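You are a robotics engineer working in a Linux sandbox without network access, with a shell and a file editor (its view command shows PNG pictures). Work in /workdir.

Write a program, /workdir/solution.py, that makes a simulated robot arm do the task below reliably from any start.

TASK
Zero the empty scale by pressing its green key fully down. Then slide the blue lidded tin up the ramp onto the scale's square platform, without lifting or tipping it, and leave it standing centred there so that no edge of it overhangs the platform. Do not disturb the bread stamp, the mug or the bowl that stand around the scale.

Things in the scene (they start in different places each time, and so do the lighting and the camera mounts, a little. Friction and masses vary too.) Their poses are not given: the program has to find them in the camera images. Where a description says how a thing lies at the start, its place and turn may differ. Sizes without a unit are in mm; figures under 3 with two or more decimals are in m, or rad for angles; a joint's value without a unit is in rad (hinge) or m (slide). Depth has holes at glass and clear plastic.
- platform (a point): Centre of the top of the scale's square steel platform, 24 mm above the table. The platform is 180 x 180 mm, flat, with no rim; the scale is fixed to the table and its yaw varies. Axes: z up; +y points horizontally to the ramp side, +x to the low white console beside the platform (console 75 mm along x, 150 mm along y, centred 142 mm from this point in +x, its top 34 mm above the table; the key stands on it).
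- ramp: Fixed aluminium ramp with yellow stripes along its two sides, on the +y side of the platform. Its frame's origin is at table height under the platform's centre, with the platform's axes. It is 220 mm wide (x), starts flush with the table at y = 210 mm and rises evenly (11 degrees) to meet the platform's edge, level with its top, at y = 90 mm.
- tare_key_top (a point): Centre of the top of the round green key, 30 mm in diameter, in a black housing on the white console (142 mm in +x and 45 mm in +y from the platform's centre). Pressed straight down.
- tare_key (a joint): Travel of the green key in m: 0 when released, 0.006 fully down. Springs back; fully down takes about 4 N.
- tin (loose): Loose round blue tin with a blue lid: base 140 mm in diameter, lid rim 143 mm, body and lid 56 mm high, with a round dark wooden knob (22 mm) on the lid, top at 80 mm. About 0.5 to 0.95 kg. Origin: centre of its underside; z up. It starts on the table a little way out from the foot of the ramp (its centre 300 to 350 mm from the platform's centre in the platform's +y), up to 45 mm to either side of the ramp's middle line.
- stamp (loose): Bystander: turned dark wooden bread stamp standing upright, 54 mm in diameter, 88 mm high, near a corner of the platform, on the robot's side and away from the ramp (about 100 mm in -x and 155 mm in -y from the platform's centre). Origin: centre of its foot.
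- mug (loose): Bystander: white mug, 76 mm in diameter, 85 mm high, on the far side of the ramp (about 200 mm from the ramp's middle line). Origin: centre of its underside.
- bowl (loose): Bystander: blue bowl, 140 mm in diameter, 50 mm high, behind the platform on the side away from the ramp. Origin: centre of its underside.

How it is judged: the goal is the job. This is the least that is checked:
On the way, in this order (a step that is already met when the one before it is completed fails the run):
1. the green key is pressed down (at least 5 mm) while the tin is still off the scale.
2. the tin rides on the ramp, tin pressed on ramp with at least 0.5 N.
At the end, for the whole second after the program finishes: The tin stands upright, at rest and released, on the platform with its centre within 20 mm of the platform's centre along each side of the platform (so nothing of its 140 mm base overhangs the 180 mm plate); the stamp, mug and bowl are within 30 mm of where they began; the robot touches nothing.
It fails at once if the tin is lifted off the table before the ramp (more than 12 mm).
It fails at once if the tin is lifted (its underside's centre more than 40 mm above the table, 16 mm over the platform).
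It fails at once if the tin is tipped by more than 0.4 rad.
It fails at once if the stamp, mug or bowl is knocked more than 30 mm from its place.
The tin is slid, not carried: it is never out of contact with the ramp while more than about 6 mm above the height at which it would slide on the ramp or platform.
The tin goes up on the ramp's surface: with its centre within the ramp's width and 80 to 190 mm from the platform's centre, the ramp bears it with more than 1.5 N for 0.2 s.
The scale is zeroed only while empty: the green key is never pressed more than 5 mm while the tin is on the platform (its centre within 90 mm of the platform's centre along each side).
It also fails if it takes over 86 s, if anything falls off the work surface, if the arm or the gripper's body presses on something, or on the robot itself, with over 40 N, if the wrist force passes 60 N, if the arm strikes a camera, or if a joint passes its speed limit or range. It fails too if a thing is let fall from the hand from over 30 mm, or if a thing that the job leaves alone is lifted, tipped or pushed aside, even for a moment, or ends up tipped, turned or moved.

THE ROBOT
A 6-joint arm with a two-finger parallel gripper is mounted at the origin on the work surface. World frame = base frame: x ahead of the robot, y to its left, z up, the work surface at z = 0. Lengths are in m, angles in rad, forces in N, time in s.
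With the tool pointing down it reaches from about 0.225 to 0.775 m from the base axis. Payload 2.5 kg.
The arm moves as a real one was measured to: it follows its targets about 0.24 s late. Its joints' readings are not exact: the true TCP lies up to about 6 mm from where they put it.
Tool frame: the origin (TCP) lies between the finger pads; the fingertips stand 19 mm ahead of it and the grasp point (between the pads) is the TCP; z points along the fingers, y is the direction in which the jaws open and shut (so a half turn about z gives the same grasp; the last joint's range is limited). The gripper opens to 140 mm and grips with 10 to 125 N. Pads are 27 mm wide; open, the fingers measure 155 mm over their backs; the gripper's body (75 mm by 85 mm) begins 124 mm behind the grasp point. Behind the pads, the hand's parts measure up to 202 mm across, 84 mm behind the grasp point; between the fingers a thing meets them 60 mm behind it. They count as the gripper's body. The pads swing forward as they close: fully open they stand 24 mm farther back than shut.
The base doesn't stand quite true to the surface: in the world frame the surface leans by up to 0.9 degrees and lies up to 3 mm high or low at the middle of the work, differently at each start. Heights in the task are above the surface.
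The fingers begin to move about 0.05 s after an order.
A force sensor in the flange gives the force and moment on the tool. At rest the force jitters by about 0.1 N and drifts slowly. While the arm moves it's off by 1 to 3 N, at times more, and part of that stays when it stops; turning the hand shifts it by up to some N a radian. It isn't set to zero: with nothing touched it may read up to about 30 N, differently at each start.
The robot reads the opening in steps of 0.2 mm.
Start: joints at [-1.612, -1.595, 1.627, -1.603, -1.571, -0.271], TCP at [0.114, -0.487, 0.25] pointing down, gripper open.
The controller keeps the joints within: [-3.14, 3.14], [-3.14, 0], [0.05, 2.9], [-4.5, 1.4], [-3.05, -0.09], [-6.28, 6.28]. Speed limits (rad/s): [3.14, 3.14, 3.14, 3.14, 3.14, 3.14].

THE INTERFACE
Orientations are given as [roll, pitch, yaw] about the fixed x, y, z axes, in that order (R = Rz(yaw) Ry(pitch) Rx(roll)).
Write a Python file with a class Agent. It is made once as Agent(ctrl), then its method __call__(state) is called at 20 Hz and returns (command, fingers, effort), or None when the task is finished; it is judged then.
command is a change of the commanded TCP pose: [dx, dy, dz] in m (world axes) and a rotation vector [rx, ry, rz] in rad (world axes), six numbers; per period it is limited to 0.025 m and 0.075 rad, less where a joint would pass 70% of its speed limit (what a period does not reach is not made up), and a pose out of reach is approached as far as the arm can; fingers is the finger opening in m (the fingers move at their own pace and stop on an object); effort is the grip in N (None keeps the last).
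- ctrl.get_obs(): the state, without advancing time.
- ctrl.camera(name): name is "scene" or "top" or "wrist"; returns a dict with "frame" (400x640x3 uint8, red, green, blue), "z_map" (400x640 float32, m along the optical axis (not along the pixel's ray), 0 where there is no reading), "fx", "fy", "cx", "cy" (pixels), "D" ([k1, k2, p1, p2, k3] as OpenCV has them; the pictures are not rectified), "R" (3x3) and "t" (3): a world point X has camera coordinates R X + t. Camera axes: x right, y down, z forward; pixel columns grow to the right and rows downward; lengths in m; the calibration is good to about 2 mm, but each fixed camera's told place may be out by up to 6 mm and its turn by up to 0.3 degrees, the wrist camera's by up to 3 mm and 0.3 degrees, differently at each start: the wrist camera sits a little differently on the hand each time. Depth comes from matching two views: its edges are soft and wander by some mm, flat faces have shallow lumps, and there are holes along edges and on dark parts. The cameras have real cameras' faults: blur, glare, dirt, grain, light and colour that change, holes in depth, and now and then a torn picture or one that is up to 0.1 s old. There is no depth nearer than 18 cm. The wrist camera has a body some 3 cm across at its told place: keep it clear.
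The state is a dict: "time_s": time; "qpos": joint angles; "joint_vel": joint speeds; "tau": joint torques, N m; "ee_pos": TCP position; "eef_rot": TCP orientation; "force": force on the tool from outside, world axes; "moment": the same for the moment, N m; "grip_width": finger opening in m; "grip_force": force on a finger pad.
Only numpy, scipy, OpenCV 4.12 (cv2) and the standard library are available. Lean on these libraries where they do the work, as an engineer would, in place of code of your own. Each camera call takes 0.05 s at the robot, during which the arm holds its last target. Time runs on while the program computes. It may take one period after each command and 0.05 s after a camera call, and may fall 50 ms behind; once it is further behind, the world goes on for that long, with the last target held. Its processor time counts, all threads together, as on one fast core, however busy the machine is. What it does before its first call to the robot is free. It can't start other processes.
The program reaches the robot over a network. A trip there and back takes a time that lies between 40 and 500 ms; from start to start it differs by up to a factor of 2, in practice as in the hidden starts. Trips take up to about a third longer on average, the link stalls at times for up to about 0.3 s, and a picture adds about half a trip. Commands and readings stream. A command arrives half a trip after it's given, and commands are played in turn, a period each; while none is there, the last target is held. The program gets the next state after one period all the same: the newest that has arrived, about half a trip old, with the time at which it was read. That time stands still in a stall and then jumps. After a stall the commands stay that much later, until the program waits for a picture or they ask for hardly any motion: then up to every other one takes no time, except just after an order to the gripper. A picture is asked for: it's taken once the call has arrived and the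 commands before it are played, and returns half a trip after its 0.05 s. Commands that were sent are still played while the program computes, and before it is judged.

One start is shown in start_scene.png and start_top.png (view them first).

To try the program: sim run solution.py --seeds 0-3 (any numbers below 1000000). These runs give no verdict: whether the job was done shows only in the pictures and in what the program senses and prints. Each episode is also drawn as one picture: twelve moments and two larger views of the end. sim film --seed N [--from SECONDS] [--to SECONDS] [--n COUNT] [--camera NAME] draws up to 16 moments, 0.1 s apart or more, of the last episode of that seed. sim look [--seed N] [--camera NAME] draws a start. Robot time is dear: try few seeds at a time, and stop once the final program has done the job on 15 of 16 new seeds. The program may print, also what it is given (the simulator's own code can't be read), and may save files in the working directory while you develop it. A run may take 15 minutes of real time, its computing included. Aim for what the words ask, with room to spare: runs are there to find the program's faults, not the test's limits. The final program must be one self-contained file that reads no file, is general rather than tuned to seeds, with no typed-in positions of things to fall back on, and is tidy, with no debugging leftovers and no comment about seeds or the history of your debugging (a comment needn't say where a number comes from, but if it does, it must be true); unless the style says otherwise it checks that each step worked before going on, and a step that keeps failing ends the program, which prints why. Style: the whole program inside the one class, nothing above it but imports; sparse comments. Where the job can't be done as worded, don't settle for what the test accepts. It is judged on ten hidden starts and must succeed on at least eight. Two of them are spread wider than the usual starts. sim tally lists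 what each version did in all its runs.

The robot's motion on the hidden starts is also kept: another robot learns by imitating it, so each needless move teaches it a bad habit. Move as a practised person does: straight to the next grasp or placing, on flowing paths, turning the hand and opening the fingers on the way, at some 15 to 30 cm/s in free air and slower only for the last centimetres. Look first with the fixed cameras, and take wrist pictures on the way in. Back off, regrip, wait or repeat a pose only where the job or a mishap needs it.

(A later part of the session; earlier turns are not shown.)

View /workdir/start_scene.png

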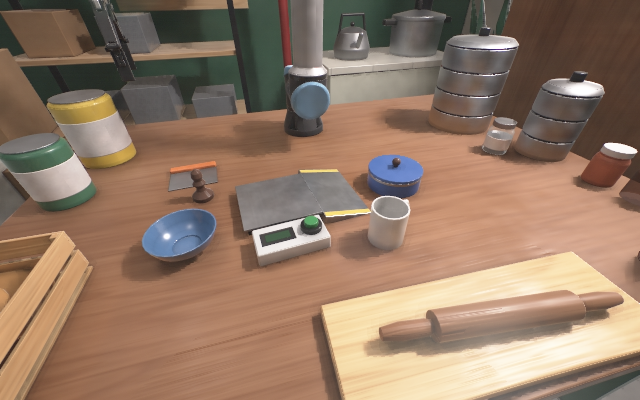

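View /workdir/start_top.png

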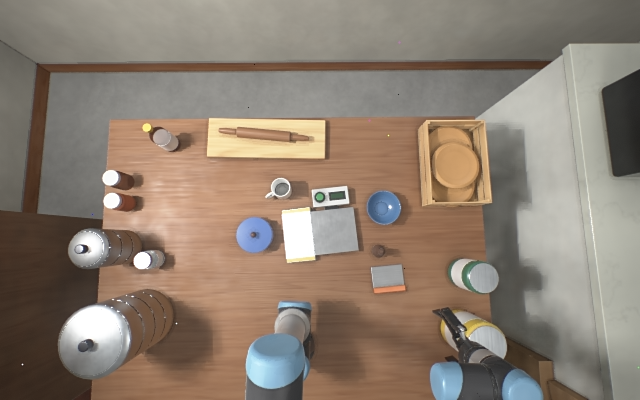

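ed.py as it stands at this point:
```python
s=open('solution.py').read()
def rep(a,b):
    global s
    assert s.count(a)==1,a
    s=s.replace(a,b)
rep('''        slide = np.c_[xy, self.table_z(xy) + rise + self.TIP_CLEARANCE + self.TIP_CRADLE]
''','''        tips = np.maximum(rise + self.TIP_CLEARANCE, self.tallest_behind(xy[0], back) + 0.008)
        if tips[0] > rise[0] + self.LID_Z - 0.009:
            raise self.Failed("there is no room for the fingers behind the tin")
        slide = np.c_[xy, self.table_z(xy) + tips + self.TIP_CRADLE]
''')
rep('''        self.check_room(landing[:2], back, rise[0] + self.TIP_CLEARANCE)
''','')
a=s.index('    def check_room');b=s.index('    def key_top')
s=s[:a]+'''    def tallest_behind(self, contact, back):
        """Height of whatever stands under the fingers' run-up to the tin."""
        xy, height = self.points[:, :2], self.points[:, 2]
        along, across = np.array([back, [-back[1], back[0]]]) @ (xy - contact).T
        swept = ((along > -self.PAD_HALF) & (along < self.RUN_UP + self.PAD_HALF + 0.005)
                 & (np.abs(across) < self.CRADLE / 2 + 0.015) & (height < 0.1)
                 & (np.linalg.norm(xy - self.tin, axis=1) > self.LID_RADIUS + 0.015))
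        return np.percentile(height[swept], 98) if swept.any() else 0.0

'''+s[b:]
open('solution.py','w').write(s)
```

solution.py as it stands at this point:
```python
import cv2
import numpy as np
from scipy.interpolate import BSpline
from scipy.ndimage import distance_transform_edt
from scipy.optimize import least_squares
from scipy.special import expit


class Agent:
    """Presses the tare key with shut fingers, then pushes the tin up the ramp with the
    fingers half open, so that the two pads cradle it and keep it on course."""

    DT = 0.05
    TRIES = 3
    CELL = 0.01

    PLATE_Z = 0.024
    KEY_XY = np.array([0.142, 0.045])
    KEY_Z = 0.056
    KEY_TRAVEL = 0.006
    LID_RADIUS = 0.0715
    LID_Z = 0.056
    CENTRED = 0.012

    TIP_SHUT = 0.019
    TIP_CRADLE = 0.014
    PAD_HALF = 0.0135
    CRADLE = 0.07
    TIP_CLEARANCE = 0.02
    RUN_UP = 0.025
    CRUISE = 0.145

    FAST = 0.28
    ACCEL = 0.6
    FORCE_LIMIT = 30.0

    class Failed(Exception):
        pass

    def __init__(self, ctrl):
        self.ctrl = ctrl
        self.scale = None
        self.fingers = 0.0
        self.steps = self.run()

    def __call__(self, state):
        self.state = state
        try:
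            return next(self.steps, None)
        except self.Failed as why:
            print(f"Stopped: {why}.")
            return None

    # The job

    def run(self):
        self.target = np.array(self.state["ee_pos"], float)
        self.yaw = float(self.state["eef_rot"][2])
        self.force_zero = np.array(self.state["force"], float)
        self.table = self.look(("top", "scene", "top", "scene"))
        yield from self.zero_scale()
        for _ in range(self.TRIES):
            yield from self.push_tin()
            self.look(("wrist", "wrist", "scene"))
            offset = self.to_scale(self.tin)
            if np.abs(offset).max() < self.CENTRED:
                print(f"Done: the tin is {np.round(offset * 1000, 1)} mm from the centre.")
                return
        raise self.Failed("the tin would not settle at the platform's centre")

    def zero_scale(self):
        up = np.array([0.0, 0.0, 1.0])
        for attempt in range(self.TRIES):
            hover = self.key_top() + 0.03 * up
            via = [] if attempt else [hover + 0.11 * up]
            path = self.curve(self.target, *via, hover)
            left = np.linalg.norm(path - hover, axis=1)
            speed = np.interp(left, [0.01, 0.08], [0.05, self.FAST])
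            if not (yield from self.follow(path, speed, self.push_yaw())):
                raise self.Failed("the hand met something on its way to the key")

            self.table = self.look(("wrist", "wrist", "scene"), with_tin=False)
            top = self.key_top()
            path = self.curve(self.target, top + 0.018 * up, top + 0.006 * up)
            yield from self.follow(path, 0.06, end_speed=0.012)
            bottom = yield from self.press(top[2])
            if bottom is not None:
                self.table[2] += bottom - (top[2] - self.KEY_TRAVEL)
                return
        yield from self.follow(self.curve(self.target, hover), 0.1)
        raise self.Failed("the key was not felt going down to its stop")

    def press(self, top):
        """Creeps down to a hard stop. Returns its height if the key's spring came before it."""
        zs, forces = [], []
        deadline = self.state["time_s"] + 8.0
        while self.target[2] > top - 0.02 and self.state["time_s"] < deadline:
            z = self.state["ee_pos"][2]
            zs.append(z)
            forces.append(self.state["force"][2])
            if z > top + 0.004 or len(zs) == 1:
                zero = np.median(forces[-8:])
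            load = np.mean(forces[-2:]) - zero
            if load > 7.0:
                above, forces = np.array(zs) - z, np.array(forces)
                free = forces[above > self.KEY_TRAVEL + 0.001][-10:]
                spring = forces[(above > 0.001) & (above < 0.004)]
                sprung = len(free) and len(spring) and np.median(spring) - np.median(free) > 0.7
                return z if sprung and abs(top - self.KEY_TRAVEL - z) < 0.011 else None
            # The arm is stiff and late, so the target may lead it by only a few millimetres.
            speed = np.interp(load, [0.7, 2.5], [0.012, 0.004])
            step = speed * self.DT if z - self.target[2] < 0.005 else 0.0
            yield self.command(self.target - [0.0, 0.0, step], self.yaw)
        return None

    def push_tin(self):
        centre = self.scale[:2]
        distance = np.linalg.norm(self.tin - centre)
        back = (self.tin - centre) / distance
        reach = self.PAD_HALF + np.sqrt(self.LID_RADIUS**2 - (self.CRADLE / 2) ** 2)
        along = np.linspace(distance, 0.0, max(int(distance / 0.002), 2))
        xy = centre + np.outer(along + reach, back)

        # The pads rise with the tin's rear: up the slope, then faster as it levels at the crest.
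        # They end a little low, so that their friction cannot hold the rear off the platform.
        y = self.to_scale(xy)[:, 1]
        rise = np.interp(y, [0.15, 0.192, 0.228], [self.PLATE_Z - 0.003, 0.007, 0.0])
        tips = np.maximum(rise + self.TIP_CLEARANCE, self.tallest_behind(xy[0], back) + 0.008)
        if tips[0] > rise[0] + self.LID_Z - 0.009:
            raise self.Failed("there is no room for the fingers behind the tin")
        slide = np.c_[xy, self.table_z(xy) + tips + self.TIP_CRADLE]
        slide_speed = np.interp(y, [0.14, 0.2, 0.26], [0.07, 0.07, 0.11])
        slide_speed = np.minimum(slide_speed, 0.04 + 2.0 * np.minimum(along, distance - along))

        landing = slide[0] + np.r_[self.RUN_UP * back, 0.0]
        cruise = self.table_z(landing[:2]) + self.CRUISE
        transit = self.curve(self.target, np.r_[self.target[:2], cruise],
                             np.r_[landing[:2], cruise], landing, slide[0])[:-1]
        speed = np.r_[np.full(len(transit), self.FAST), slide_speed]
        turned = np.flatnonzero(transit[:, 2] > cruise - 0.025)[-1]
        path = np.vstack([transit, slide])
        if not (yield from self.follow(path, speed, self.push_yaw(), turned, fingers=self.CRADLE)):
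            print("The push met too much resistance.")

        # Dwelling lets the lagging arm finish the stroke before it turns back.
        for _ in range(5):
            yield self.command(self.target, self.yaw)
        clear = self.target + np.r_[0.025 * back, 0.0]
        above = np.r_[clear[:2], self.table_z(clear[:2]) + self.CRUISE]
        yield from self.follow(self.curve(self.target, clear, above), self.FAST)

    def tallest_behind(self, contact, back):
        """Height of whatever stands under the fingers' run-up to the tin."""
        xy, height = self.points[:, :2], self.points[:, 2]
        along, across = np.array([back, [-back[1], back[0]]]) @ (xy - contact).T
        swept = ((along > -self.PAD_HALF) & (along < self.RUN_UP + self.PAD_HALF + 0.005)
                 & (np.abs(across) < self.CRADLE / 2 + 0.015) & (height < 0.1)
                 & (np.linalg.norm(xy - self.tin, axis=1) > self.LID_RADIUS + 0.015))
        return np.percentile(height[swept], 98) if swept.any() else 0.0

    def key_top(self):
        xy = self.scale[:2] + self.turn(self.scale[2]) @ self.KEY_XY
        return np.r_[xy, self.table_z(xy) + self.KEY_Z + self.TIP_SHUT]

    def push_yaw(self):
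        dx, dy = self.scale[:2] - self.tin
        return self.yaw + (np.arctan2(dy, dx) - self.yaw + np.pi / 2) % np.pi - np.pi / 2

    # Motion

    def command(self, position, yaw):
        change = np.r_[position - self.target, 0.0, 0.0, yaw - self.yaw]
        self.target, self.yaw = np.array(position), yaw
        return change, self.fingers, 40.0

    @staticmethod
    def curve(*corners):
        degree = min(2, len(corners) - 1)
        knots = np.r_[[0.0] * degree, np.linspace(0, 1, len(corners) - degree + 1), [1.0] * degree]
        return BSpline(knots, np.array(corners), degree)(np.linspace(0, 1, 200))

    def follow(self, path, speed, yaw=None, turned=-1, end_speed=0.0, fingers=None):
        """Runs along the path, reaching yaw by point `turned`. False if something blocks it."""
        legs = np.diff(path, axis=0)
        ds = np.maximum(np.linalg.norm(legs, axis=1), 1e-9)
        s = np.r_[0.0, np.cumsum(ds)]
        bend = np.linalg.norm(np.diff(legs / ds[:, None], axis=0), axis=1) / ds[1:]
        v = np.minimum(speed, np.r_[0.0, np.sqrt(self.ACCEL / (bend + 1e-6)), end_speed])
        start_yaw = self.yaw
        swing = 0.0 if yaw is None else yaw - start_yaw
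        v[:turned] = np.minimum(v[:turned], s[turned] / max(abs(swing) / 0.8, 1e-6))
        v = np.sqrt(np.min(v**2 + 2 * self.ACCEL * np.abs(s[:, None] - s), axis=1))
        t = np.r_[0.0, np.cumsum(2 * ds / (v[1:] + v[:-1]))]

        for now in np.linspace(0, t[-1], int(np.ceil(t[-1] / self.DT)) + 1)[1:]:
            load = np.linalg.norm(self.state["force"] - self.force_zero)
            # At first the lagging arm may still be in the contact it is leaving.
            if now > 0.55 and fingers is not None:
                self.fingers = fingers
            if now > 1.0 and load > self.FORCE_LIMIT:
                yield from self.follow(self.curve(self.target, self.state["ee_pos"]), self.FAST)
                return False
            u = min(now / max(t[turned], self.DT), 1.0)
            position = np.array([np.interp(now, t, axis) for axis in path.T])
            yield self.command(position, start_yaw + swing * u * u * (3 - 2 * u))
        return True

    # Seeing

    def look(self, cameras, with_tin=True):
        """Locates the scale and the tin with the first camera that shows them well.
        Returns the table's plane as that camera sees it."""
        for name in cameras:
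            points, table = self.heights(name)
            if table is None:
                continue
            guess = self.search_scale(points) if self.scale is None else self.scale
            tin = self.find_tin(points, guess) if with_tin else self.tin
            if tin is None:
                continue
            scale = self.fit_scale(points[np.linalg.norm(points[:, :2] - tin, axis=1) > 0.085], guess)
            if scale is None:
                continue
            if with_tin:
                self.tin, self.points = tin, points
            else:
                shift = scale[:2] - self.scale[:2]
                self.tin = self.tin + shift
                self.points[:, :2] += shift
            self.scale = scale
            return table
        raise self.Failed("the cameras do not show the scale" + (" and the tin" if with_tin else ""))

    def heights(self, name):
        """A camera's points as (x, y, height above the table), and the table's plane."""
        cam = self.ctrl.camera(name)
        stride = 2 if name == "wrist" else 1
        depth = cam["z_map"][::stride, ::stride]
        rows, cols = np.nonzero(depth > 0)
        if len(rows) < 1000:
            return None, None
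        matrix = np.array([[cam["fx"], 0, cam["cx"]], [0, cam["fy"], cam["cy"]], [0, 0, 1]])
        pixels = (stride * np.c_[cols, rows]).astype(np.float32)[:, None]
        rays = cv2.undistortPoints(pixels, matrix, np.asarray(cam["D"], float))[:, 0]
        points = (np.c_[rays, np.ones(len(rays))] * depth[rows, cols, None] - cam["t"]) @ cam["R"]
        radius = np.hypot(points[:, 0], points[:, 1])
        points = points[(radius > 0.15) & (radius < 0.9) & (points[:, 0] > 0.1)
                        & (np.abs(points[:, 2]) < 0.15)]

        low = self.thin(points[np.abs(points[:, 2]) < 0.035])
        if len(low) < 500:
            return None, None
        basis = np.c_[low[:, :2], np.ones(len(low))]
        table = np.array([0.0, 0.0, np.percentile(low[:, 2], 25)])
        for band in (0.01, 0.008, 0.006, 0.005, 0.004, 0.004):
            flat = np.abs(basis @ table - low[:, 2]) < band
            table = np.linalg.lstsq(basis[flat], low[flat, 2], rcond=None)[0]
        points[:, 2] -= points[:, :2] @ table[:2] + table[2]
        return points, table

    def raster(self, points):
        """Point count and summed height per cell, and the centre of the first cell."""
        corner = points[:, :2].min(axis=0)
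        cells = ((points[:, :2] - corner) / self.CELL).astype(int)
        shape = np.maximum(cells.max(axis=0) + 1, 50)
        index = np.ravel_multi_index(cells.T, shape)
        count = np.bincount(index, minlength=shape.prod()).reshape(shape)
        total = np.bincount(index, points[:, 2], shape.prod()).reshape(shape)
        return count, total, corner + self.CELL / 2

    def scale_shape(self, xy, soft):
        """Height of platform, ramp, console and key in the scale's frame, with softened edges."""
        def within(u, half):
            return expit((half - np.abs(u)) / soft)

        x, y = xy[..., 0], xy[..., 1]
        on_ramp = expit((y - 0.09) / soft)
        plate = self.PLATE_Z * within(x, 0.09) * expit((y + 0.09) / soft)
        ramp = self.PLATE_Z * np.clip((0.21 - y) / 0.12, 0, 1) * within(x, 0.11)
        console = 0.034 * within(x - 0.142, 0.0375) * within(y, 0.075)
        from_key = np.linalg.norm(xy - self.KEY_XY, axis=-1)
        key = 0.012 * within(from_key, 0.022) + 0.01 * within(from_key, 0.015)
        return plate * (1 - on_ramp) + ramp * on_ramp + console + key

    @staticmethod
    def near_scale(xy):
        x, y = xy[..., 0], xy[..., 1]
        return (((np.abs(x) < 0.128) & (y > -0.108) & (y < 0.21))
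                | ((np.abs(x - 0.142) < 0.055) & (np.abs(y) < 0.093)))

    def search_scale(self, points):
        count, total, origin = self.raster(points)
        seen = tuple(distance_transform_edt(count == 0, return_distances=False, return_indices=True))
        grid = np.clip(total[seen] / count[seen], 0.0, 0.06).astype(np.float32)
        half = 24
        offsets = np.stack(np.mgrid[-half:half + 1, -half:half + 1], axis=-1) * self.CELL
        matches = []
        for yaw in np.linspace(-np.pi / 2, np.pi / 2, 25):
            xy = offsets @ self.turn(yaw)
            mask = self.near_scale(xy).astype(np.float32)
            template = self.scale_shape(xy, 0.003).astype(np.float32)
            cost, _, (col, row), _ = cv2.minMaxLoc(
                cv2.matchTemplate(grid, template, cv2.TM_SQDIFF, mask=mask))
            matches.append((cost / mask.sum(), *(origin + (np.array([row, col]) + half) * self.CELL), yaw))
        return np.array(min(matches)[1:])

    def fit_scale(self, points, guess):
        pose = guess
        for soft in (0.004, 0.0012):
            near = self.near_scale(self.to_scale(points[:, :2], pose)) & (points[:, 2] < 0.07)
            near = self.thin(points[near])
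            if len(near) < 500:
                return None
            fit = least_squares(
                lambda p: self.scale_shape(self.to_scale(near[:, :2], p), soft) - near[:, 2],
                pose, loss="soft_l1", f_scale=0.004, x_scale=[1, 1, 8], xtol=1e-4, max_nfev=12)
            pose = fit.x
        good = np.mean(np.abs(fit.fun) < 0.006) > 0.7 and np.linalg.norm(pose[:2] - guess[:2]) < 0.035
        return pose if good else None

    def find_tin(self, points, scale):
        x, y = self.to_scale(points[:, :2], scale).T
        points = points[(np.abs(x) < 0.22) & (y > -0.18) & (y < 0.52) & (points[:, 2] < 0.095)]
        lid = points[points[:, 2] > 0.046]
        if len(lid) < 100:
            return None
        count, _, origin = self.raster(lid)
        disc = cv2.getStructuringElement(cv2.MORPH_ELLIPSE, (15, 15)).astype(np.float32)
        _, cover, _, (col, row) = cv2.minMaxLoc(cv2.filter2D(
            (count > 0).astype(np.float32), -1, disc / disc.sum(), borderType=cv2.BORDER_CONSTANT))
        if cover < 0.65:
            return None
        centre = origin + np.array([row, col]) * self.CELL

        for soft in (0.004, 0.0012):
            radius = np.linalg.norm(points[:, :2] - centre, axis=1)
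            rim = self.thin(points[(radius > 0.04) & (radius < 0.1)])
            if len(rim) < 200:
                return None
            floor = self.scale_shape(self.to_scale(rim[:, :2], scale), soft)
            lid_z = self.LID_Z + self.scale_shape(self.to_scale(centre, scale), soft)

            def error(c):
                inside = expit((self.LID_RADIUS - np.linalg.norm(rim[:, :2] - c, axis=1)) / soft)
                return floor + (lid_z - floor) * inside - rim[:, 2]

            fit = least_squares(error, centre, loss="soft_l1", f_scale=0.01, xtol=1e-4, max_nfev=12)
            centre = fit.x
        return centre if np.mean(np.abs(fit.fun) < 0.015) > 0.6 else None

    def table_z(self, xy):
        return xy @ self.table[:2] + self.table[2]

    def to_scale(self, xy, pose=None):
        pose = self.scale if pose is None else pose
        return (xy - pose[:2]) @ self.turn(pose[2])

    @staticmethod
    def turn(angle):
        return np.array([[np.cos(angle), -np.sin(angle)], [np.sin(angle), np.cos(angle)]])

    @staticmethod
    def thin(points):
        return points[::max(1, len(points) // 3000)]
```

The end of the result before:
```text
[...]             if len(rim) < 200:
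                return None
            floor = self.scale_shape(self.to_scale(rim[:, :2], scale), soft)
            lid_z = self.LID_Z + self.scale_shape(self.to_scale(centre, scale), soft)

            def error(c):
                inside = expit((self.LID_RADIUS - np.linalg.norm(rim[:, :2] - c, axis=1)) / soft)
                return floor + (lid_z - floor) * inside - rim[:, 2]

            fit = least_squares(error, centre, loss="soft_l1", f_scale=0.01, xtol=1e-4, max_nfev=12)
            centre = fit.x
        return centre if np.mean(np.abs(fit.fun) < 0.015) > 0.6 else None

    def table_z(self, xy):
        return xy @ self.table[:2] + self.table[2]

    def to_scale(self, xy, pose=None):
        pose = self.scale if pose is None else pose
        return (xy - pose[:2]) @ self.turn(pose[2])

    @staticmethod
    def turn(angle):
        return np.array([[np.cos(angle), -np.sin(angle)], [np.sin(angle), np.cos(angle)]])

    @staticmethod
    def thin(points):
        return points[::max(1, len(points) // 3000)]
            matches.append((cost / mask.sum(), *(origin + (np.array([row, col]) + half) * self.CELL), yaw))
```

```bash
cd /workdir; cat > ed.py <<'E'
s=open('solution.py').read()
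def rep(a,b):
    global s
    assert s.count(a)==1,a
    s=s.replace(a,b)
rep("z - self.target[2] < 0.005 else","z - self.target[2] < 0.45 * speed else")
rep('''            matches.append((cost / mask.sum(), *(origin + (np.array([row, col]) + half) * self.CELL), yaw))
''','''            centre = origin + (np.array([row, col]) + half) * self.CELL
            matches.append((cost / mask.sum(), *centre, yaw))
''')
rep('''            scale = self.fit_scale(points[np.linalg.norm(points[:, :2] - tin, axis=1) > 0.085], guess)
''','''            beside_tin = np.linalg.norm(points[:, :2] - tin, axis=1) > 0.085
            scale = self.fit_scale(points[beside_tin], guess)
''')
rep('''        good = np.mean(np.abs(fit.fun) < 0.006) > 0.7 and np.linalg.norm(pose[:2] - guess[:2]) < 0.035
        return pose if good else None
''','''        fits = np.mean(np.abs(fit.fun) < 0.006) > 0.7
        return pose if fits and np.linalg.norm(pose[:2] - guess[:2]) < 0.035 else None
''')
open('solution.py','w').write(s)
E
python ed.py; sim run solution.py --seeds 100-103
```

```text
seed 100: ran (15.37 s, 0.31 s of it while the program computed)
  peaks (forces smoothed over 0.04 s; joint_speed as a share of its limit): {'wrist_N': 13.9, 'joint_speed': 0.22}
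  printed:
    Done: the tin is [1.4 3.7] mm from the centre.
seed 101: ran (15.44 s, 0.37 s of it while the program computed)
  peaks (forces smoothed over 0.04 s; joint_speed as a share of its limit): {'wrist_N': 15.94, 'joint_speed': 0.23}
  printed:
    Done: the tin is [1.7 3.9] mm from the centre.
seed 102: ran (14.92 s, 0.22 s of it while the program computed)
  peaks (forces smoothed over 0.04 s; joint_speed as a share of its limit): {'wrist_N': 15.86, 'joint_speed': 0.24}
  printed:
    Done: the tin is [0.9 0.4] mm from the centre.
seed 103: ran (15.57 s, 0.17 s of it while the program computed)
  peaks (forces smoothed over 0.04 s; joint_speed as a share of its limit): {'wrist_N': 18.84, 'joint_speed': 0.25}
  printed:
    Done: the tin is [-1.5  2.4] mm from the centre.
seed 100 drawn, picture: /workdir/pics/film_19_100.png
seed 101 drawn, picture: /workdir/pics/film_19_101.png
seed 102 drawn, picture: /workdir/pics/film_19_102.png
seed 103 drawn, picture: /workdir/pics/film_19_103.png
4 run
```

```bash
cd /workdir; sim run solution.py --seeds 104-107 | grep -v drawn; cat > mont.py <<'E'
import cv2,glob,sys,numpy as np
rows=[]
for s in map(int,sys.argv[1:]):
    im=cv2.imread(sorted(glob.glob(f'pics/film_*_{s}.png'))[-1])
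    t=lambda k: im[k//4*225:k//4*225+225,k%4*300:k%4*300+300]
    r=np.hstack([t(0),t(4),t(8),t(11),cv2.resize(im[675:],(600,225),interpolation=cv2.INTER_AREA)])
    cv2.putText(r,str(s),(5,215),0,.7,(0,255,255),2);rows.append(r)
cv2.imwrite('pics/m.png',np.vstack(rows))
E
python mont.py $(seq 100 107)
```

View /workdir/pics/m.png

```text
seed 104: ran (15.18 s, 0.25 s of it while the program computed)
  peaks (forces smoothed over 0.04 s; joint_speed as a share of its limit): {'wrist_N': 16.82, 'joint_speed': 0.25}
  printed:
    Done: the tin is [3.2 2. ] mm from the centre.
seed 105: ran (15.66 s, 0.23 s of it while the program computed)
  peaks (forces smoothed over 0.04 s; joint_speed as a share of its limit): {'wrist_N': 17.0, 'joint_speed': 0.22}
  printed:
    Done: the tin is [-2.   0.9] mm from the centre.
seed 106: ran (15.41 s, 0.18 s of it while the program computed)
  peaks (forces smoothed over 0.04 s; joint_speed as a share of its limit): {'wrist_N': 16.9, 'joint_speed': 0.22}
  printed:
    Done: the tin is [1.2 1.7] mm from the centre.
seed 107: ran (15.37 s, 0.26 s of it while the program computed)
  peaks (forces smoothed over 0.04 s; joint_speed as a share of its limit): {'wrist_N': 13.85, 'joint_speed': 0.21}
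  printed:
    Done: the tin is [0.4 0.2] mm from the centre.
4 run
```

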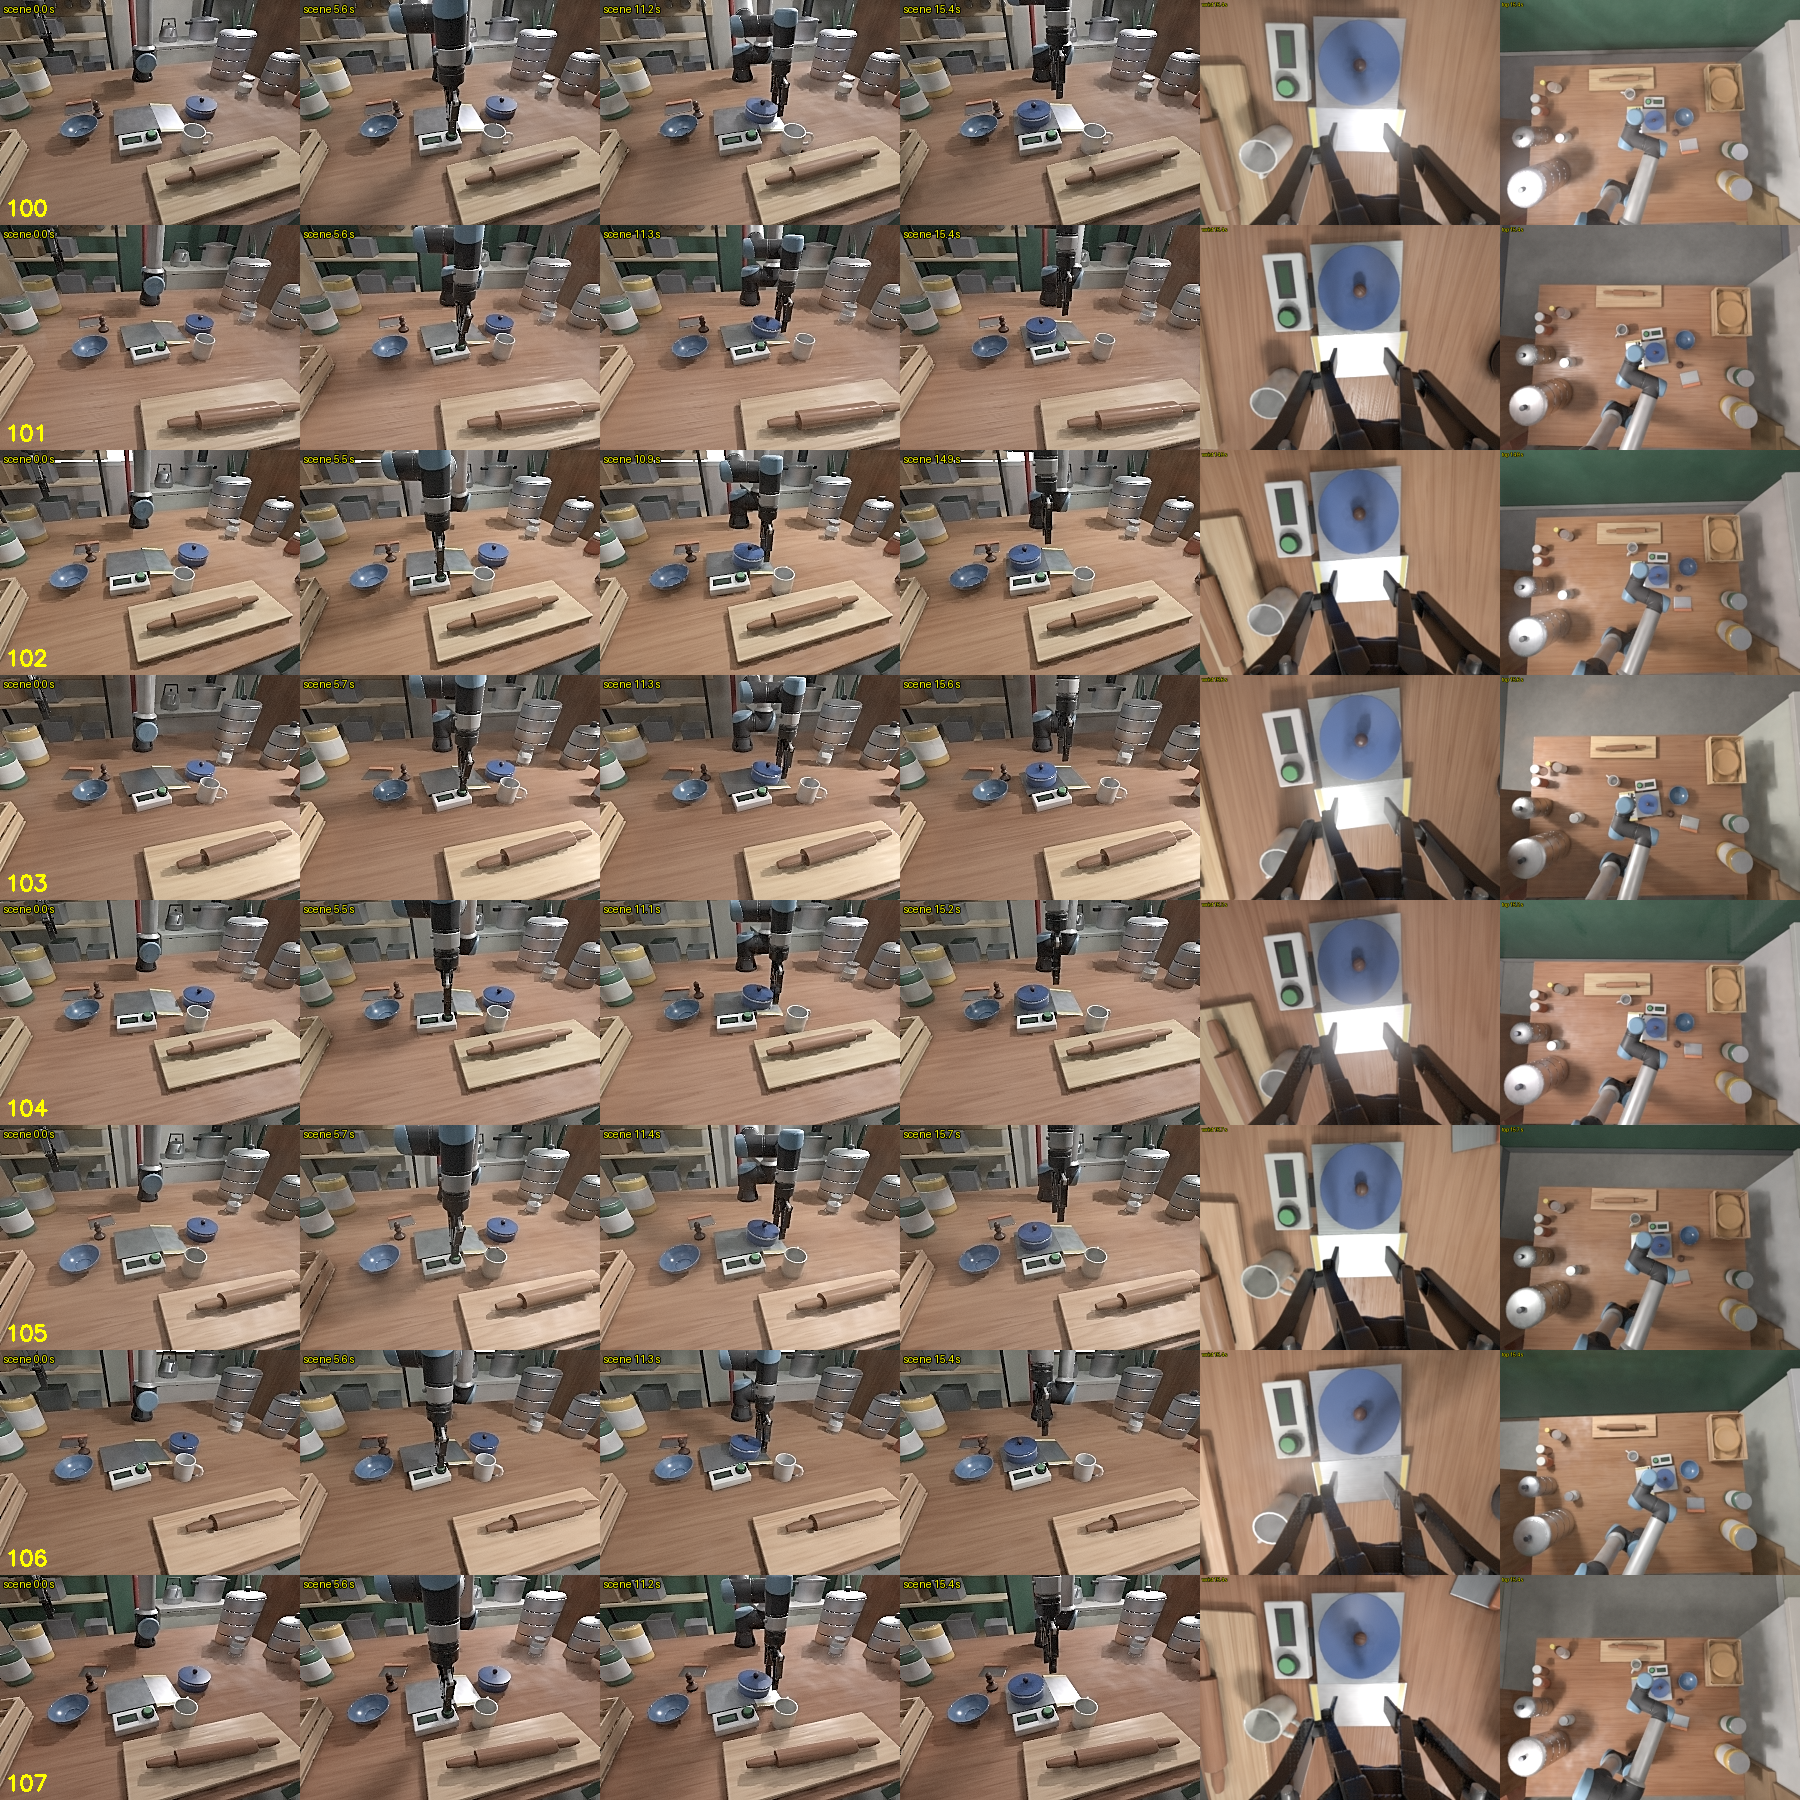

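```bash
cd /workdir; sim film --seed 103 --from 8.2 --to 9.4 --n 4 --camera wrist; sim look --seed 103 --camera top; ls -t pics | head -3
```

```text
picture: /workdir/pics/part_1_103.png
picture: /workdir/pics/look_2.png
look_2.png
part_1_103.png
m.png
```

View /workdir/pics/part_1_103.png

View /workdir/pics/look_2.png

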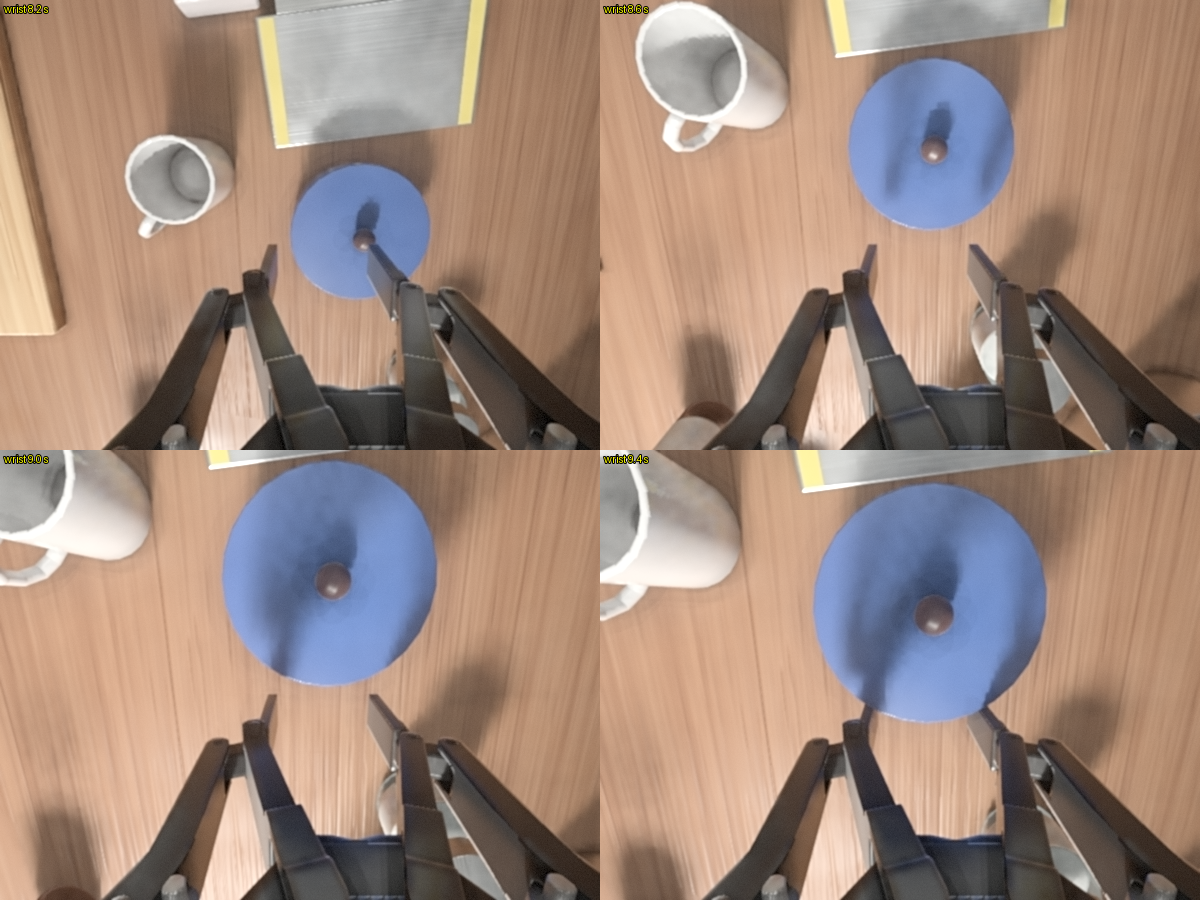

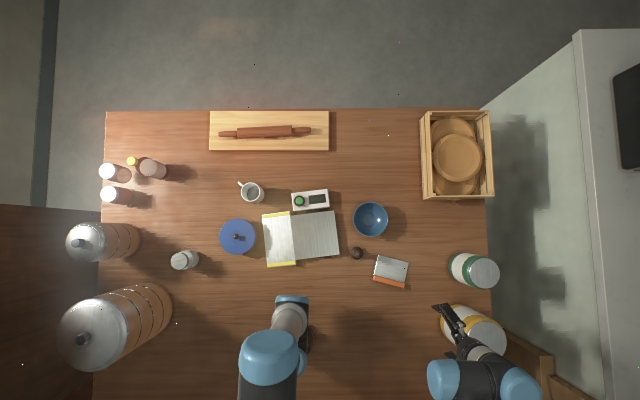

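```bash
cd /workdir; sim run solution.py --seeds 108-111 | grep -v drawn; sim run solution.py --seeds 112-115 | grep -v drawn; python mont.py $(seq 108 115); sim tally
```

View /workdir/pics/m.png

```text
seed 108: ran (15.99 s, 0.52 s of it while the program computed)
  peaks (forces smoothed over 0.04 s; joint_speed as a share of its limit): {'wrist_N': 18.03, 'joint_speed': 0.22}
  printed:
    Done: the tin is [1.3 4. ] mm from the centre.
seed 109: ran (16.12 s, 0.36 s of it while the program computed)
  peaks (forces smoothed over 0.04 s; joint_speed as a share of its limit): {'wrist_N': 15.15, 'joint_speed': 0.25}
  printed:
    Done: the tin is [-3.1  1.9] mm from the centre.
seed 110: ran (15.91 s, 0.36 s of it while the program computed)
  peaks (forces smoothed over 0.04 s; joint_speed as a share of its limit): {'wrist_N': 14.94, 'joint_speed': 0.19}
  printed:
    Done: the tin is [0.  2.9] mm from the centre.
seed 111: ran (15.5 s, 0.36 s of it while the program computed)
  peaks (forces smoothed over 0.04 s; joint_speed as a share of its limit): {'wrist_N': 15.64, 'joint_speed': 0.23}
  printed:
    Done: the tin is [0.5 1.3] mm from the centre.
4 run
seed 112: ran (15.69 s, 0.51 s of it while the program computed)
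  peaks (forces smoothed over 0.04 s; joint_speed as a share of its limit): {'wrist_N': 15.65, 'joint_speed': 0.24}
  printed:
    Done: the tin is [-1.1  0.2] mm from the centre.
seed 113: ran (16.06 s, 0.33 s of it while the program computed)
  peaks (forces smoothed over 0.04 s; joint_speed as a share of its limit): {'wrist_N': 16.89, 'joint_speed': 0.23}
  printed:
    Done: the tin is [ 0.4 -1.4] mm from the centre.
seed 114: ran (15.59 s, 0.59 s of it while the program computed)
  peaks (forces smoothed over 0.04 s; joint_speed as a share of its limit): {'wrist_N': 17.42, 'joint_speed': 0.24}
  printed:
    Done: the tin is [2.1 1.1] mm from the centre.
seed 115: ran (15.97 s, 0.29 s of it while the program computed)
  peaks (forces smoothed over 0.04 s; joint_speed as a share of its limit): {'wrist_N': 17.06, 'joint_speed': 0.22}
  printed:
    Done: the tin is [ 0.3 -0.7] mm from the centre.
4 run
version 1, cap.py: 4 runs, on seeds 0-3; peak wrist force 0 N, highest fall 0 mm, largest shift of a thing to be left alone 0 mm
version 2, exp.py: 2 runs, on seeds 0-1; peak wrist force 24 N, highest fall 0 mm, largest shift of a thing to be left alone 0 mm
version 3, dev.py: 2 runs, on seeds 0-1; peak wrist force 19 N, highest fall 0 mm, largest shift of a thing to be left alone 0 mm
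version 4, dev.py: 3 runs, on seeds 2-4; peak wrist force 18 N, highest fall 0 mm, largest shift of a thing to be left alone 0 mm
version 5, dev.py: 3 runs, on seeds 0-2; peak wrist force 20 N, highest fall 0 mm, largest shift of a thing to be left alone 0 mm
version 6, dev.py: 1 runs, on seeds 1; peak wrist force 20 N, highest fall 0 mm, largest shift of a thing to be left alone 0 mm
version 7, solution.py as it stands: 16 runs, on seeds 100-115; peak wrist force 19 N, highest fall 0 mm, largest shift of a thing to be left alone 0 mm
```

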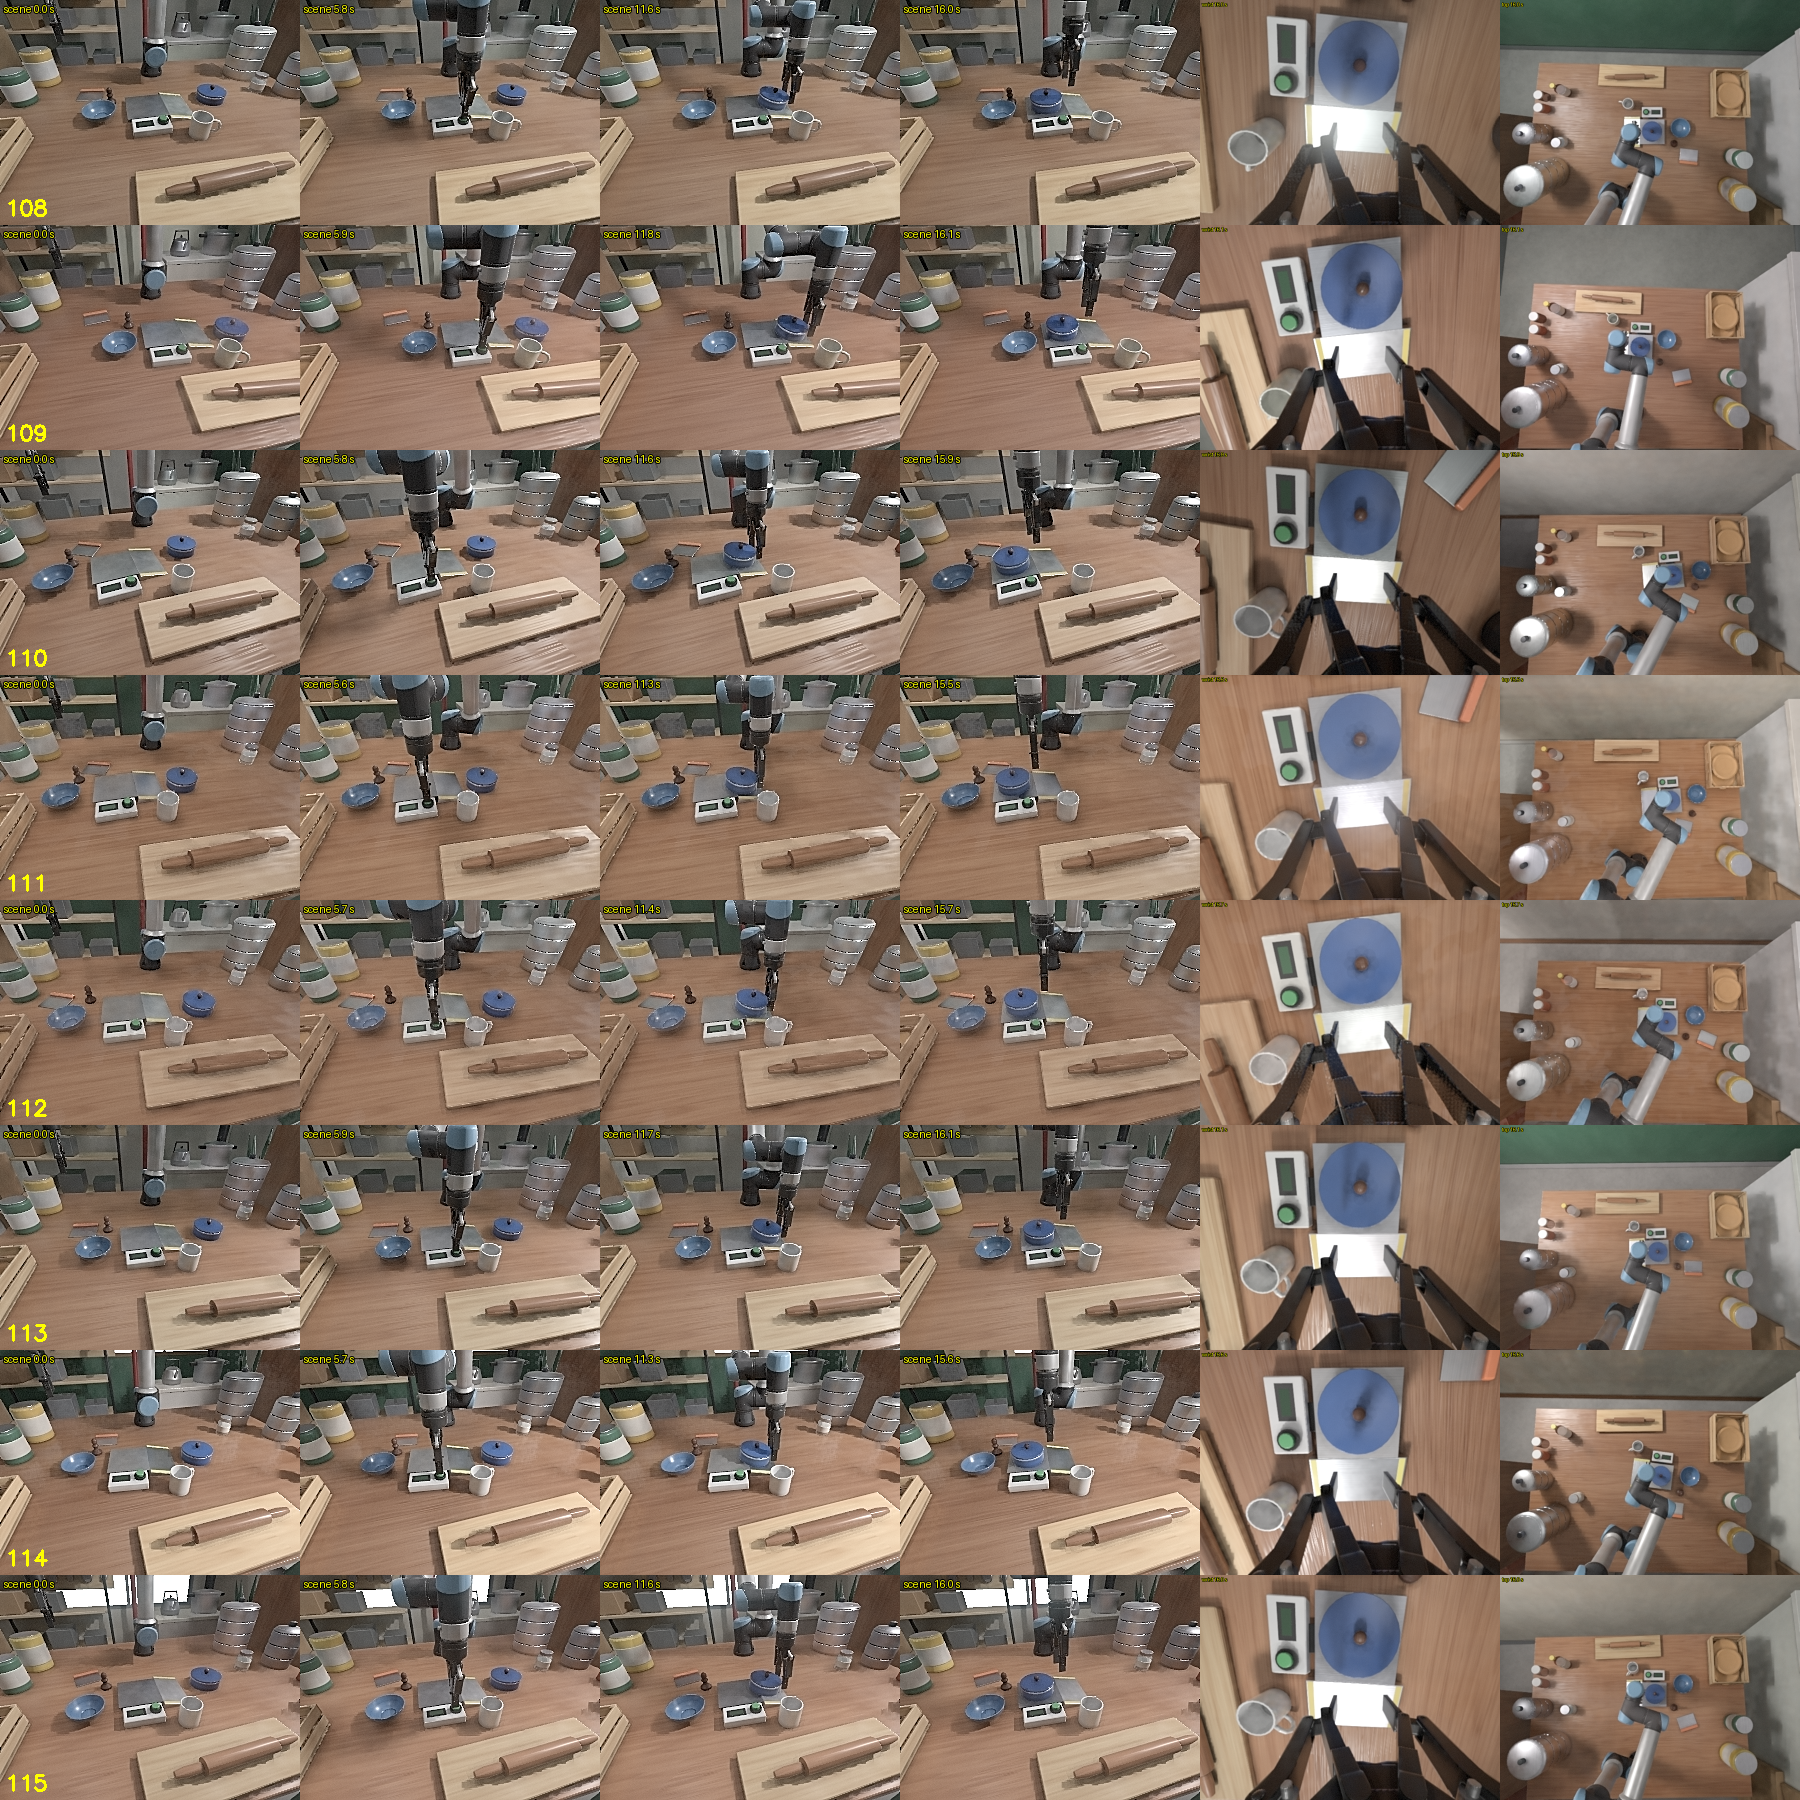

